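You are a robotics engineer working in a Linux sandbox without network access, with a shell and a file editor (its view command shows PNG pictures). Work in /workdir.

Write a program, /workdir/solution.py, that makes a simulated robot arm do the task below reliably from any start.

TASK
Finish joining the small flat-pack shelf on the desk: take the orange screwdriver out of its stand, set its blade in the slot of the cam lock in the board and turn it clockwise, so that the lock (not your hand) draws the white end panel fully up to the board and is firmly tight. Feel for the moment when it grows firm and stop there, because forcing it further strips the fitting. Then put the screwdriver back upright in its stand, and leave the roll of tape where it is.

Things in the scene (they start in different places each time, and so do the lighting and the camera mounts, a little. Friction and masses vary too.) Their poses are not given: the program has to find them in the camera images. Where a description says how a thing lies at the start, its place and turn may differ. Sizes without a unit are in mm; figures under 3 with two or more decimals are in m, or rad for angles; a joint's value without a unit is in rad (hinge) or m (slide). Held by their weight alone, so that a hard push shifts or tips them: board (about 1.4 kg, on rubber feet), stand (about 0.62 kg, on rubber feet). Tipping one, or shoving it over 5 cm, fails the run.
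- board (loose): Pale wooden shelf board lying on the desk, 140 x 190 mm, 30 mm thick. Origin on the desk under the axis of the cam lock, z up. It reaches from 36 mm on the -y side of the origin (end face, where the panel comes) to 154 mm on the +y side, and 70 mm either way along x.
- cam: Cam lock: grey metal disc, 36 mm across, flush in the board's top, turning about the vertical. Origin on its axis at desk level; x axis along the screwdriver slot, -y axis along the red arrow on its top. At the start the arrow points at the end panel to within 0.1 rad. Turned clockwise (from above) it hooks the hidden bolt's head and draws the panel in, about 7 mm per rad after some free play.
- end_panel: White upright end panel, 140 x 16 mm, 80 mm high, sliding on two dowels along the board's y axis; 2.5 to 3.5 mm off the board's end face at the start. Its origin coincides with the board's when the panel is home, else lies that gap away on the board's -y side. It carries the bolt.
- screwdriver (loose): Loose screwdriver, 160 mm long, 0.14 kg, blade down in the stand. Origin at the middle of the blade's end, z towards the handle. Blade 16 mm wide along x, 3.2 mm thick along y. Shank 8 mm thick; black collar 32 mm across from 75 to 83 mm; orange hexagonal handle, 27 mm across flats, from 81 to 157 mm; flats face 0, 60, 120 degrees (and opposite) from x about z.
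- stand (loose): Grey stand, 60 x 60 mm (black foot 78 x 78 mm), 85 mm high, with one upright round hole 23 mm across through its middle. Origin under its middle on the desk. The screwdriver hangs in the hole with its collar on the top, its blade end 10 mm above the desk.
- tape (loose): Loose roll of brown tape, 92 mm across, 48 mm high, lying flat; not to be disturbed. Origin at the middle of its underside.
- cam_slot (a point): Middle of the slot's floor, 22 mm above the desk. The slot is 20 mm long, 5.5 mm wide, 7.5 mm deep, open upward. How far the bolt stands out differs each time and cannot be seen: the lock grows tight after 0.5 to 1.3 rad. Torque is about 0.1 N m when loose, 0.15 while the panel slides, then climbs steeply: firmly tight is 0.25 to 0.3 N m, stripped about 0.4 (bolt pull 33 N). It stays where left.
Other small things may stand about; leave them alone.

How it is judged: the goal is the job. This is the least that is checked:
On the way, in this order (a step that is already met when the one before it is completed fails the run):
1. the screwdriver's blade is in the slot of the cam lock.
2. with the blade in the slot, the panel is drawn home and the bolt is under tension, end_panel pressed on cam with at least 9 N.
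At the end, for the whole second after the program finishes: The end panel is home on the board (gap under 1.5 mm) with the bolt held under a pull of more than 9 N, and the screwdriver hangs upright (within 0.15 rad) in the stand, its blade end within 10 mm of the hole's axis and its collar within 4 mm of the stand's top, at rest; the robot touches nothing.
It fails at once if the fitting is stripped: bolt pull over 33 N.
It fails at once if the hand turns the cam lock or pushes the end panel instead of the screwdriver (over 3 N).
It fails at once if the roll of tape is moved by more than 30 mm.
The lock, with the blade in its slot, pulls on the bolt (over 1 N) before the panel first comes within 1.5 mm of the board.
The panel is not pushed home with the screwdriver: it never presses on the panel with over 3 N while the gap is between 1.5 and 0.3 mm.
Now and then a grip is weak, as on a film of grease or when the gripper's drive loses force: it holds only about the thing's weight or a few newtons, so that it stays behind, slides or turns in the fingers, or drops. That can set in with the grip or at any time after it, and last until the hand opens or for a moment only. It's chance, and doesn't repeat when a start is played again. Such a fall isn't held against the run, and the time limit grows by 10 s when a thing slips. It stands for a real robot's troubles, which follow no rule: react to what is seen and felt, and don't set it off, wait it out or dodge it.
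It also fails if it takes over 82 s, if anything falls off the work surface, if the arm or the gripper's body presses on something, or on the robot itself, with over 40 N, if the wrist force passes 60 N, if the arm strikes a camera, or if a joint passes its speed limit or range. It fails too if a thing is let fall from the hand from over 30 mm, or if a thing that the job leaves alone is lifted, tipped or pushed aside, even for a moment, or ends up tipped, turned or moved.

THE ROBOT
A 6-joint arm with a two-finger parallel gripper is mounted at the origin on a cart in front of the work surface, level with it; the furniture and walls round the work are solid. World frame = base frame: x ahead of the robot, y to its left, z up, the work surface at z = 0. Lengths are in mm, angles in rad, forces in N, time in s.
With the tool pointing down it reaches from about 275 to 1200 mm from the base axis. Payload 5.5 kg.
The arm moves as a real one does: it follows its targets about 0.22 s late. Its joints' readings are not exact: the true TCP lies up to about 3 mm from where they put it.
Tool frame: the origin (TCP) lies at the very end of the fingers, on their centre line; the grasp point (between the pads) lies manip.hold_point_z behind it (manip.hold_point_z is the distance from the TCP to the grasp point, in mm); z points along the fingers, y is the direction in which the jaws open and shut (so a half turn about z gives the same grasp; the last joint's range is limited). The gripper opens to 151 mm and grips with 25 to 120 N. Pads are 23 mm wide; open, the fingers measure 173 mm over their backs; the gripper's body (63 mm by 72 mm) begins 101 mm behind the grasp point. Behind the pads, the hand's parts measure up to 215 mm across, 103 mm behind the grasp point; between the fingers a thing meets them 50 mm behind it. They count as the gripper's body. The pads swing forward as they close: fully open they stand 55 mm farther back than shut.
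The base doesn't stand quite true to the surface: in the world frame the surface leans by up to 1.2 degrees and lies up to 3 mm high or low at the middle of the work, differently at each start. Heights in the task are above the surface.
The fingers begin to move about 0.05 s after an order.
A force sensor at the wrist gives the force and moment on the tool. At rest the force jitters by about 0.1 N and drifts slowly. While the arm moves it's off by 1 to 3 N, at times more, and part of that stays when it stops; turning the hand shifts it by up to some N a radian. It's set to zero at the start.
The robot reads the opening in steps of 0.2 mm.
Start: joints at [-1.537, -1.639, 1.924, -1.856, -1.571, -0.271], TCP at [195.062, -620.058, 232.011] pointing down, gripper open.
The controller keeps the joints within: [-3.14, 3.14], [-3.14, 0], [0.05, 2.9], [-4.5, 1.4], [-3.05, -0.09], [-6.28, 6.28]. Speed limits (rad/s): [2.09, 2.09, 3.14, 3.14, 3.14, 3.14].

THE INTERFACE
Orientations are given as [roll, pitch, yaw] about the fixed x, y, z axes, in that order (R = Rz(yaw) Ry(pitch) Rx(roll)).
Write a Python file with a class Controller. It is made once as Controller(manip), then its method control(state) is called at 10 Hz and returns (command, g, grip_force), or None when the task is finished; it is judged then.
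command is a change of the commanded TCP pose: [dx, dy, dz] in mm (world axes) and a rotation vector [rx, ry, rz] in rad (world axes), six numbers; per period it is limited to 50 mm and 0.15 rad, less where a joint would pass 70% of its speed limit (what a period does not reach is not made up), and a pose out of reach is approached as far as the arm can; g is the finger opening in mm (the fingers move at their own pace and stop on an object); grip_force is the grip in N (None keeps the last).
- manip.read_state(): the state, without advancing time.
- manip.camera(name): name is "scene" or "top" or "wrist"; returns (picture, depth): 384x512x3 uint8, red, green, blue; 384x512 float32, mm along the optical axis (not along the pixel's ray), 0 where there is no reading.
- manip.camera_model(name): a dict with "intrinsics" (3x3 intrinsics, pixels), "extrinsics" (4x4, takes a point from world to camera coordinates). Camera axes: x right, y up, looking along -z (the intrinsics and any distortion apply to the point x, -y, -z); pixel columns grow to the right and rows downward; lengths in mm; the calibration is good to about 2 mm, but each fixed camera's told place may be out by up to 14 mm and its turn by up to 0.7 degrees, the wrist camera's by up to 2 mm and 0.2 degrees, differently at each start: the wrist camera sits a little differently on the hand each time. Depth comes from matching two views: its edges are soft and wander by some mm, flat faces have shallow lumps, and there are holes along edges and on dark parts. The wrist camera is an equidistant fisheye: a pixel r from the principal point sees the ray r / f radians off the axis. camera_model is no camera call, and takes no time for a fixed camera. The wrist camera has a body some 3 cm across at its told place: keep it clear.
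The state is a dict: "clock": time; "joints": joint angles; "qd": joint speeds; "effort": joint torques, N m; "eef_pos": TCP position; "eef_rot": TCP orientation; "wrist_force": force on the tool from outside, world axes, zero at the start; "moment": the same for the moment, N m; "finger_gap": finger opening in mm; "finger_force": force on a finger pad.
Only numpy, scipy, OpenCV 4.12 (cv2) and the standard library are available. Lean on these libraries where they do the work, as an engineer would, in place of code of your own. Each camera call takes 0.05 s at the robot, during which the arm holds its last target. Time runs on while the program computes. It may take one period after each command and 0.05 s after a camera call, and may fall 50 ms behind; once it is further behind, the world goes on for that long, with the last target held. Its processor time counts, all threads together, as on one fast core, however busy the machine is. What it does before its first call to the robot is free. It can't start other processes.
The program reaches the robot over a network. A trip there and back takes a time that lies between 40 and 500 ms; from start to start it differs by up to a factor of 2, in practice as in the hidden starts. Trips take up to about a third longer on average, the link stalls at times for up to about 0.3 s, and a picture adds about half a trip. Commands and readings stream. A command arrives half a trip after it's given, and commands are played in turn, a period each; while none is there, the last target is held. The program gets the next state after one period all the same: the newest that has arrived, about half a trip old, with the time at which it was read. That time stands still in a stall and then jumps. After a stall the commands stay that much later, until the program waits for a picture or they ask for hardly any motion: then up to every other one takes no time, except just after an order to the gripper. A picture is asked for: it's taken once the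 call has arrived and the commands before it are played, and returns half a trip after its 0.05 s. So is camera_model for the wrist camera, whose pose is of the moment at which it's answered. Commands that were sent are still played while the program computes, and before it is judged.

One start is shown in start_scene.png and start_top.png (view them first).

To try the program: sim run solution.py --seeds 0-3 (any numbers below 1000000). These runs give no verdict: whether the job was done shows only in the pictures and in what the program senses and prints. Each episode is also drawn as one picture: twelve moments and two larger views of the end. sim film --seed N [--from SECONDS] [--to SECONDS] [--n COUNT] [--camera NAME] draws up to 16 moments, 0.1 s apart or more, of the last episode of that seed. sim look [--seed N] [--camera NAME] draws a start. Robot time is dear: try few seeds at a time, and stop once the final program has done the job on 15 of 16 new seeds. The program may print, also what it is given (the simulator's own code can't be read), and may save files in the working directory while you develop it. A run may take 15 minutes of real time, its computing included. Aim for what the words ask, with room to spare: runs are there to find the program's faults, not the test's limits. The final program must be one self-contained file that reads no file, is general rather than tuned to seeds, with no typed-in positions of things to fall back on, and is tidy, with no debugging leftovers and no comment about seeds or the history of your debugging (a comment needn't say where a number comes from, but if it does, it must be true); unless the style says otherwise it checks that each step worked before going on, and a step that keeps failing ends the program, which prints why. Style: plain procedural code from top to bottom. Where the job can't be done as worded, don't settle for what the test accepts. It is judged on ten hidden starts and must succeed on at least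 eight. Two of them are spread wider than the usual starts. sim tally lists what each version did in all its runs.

```bash
cd /workdir; ls -la; sim --help; nproc; python3 -V
```

View /workdir/start_scene.png

View /workdir/start_top.png

```text
total 556
drwxr-xr-x  3 agent agent   4096 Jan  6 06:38 .
drwxr-xr-x 23 root  root    4096 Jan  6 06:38 ..
drwxr-xr-x  2 agent agent   4096 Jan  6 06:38 pics
-rw-r--r--  1 agent agent 303840 Jan  1  1970 start_scene.png
-rw-r--r--  1 agent agent 246431 Jan  1  1970 start_top.png
usage: sim [-h] {run,look,film,tally} ...

positional arguments:
  {run,look,film,tally}

options:
  -h, --help            show this help message and exit
4
Python 3.13.15
```

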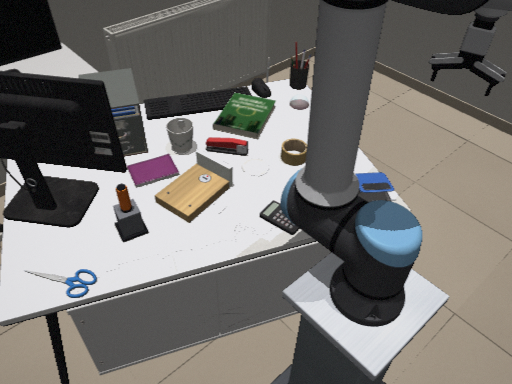

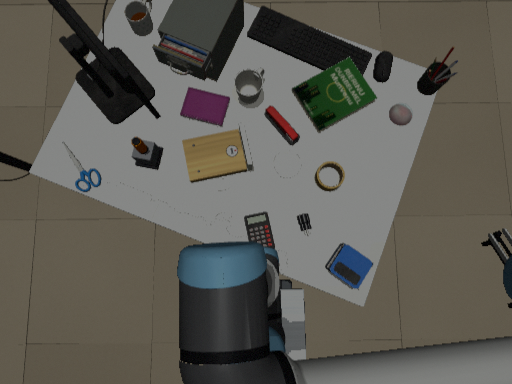

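```bash
cd /workdir; sim run -h; sim look -h; sim film -h; sim tally; ls pics; for s in 0 1 2 3; do sim look --seed $s; done; python3 -c "import cv2,scipy,numpy;print(cv2.__version__,scipy.__version__,numpy.__version__)"; python3 -c "import matplotlib"
```

```text
usage: sim run [-h] [--seeds SEEDS] [--film] program

positional arguments:
  program

options:
  -h, --help     show this help message and exit
  --seeds SEEDS
  --film
usage: sim look [-h] [--seed SEED] [--camera CAMERA]

options:
  -h, --help       show this help message and exit
  --seed SEED
  --camera CAMERA
usage: sim film [-h] [--seed SEED] [--from START] [--to STOP] [--n N]
                [--camera CAMERA]

options:
  -h, --help       show this help message and exit
  --seed SEED
  --from START
  --to STOP
  --n N
  --camera CAMERA
no runs yet
picture: /workdir/pics/look_1.png
picture: /workdir/pics/look_2.png
picture: /workdir/pics/look_3.png
picture: /workdir/pics/look_4.png
4.12.0 1.16.1 2.3.5
Traceback (most recent call last):
  File "<string>", line 1, in <module>
    import matplotlib
ModuleNotFoundError: No module named 'matplotlib'
```

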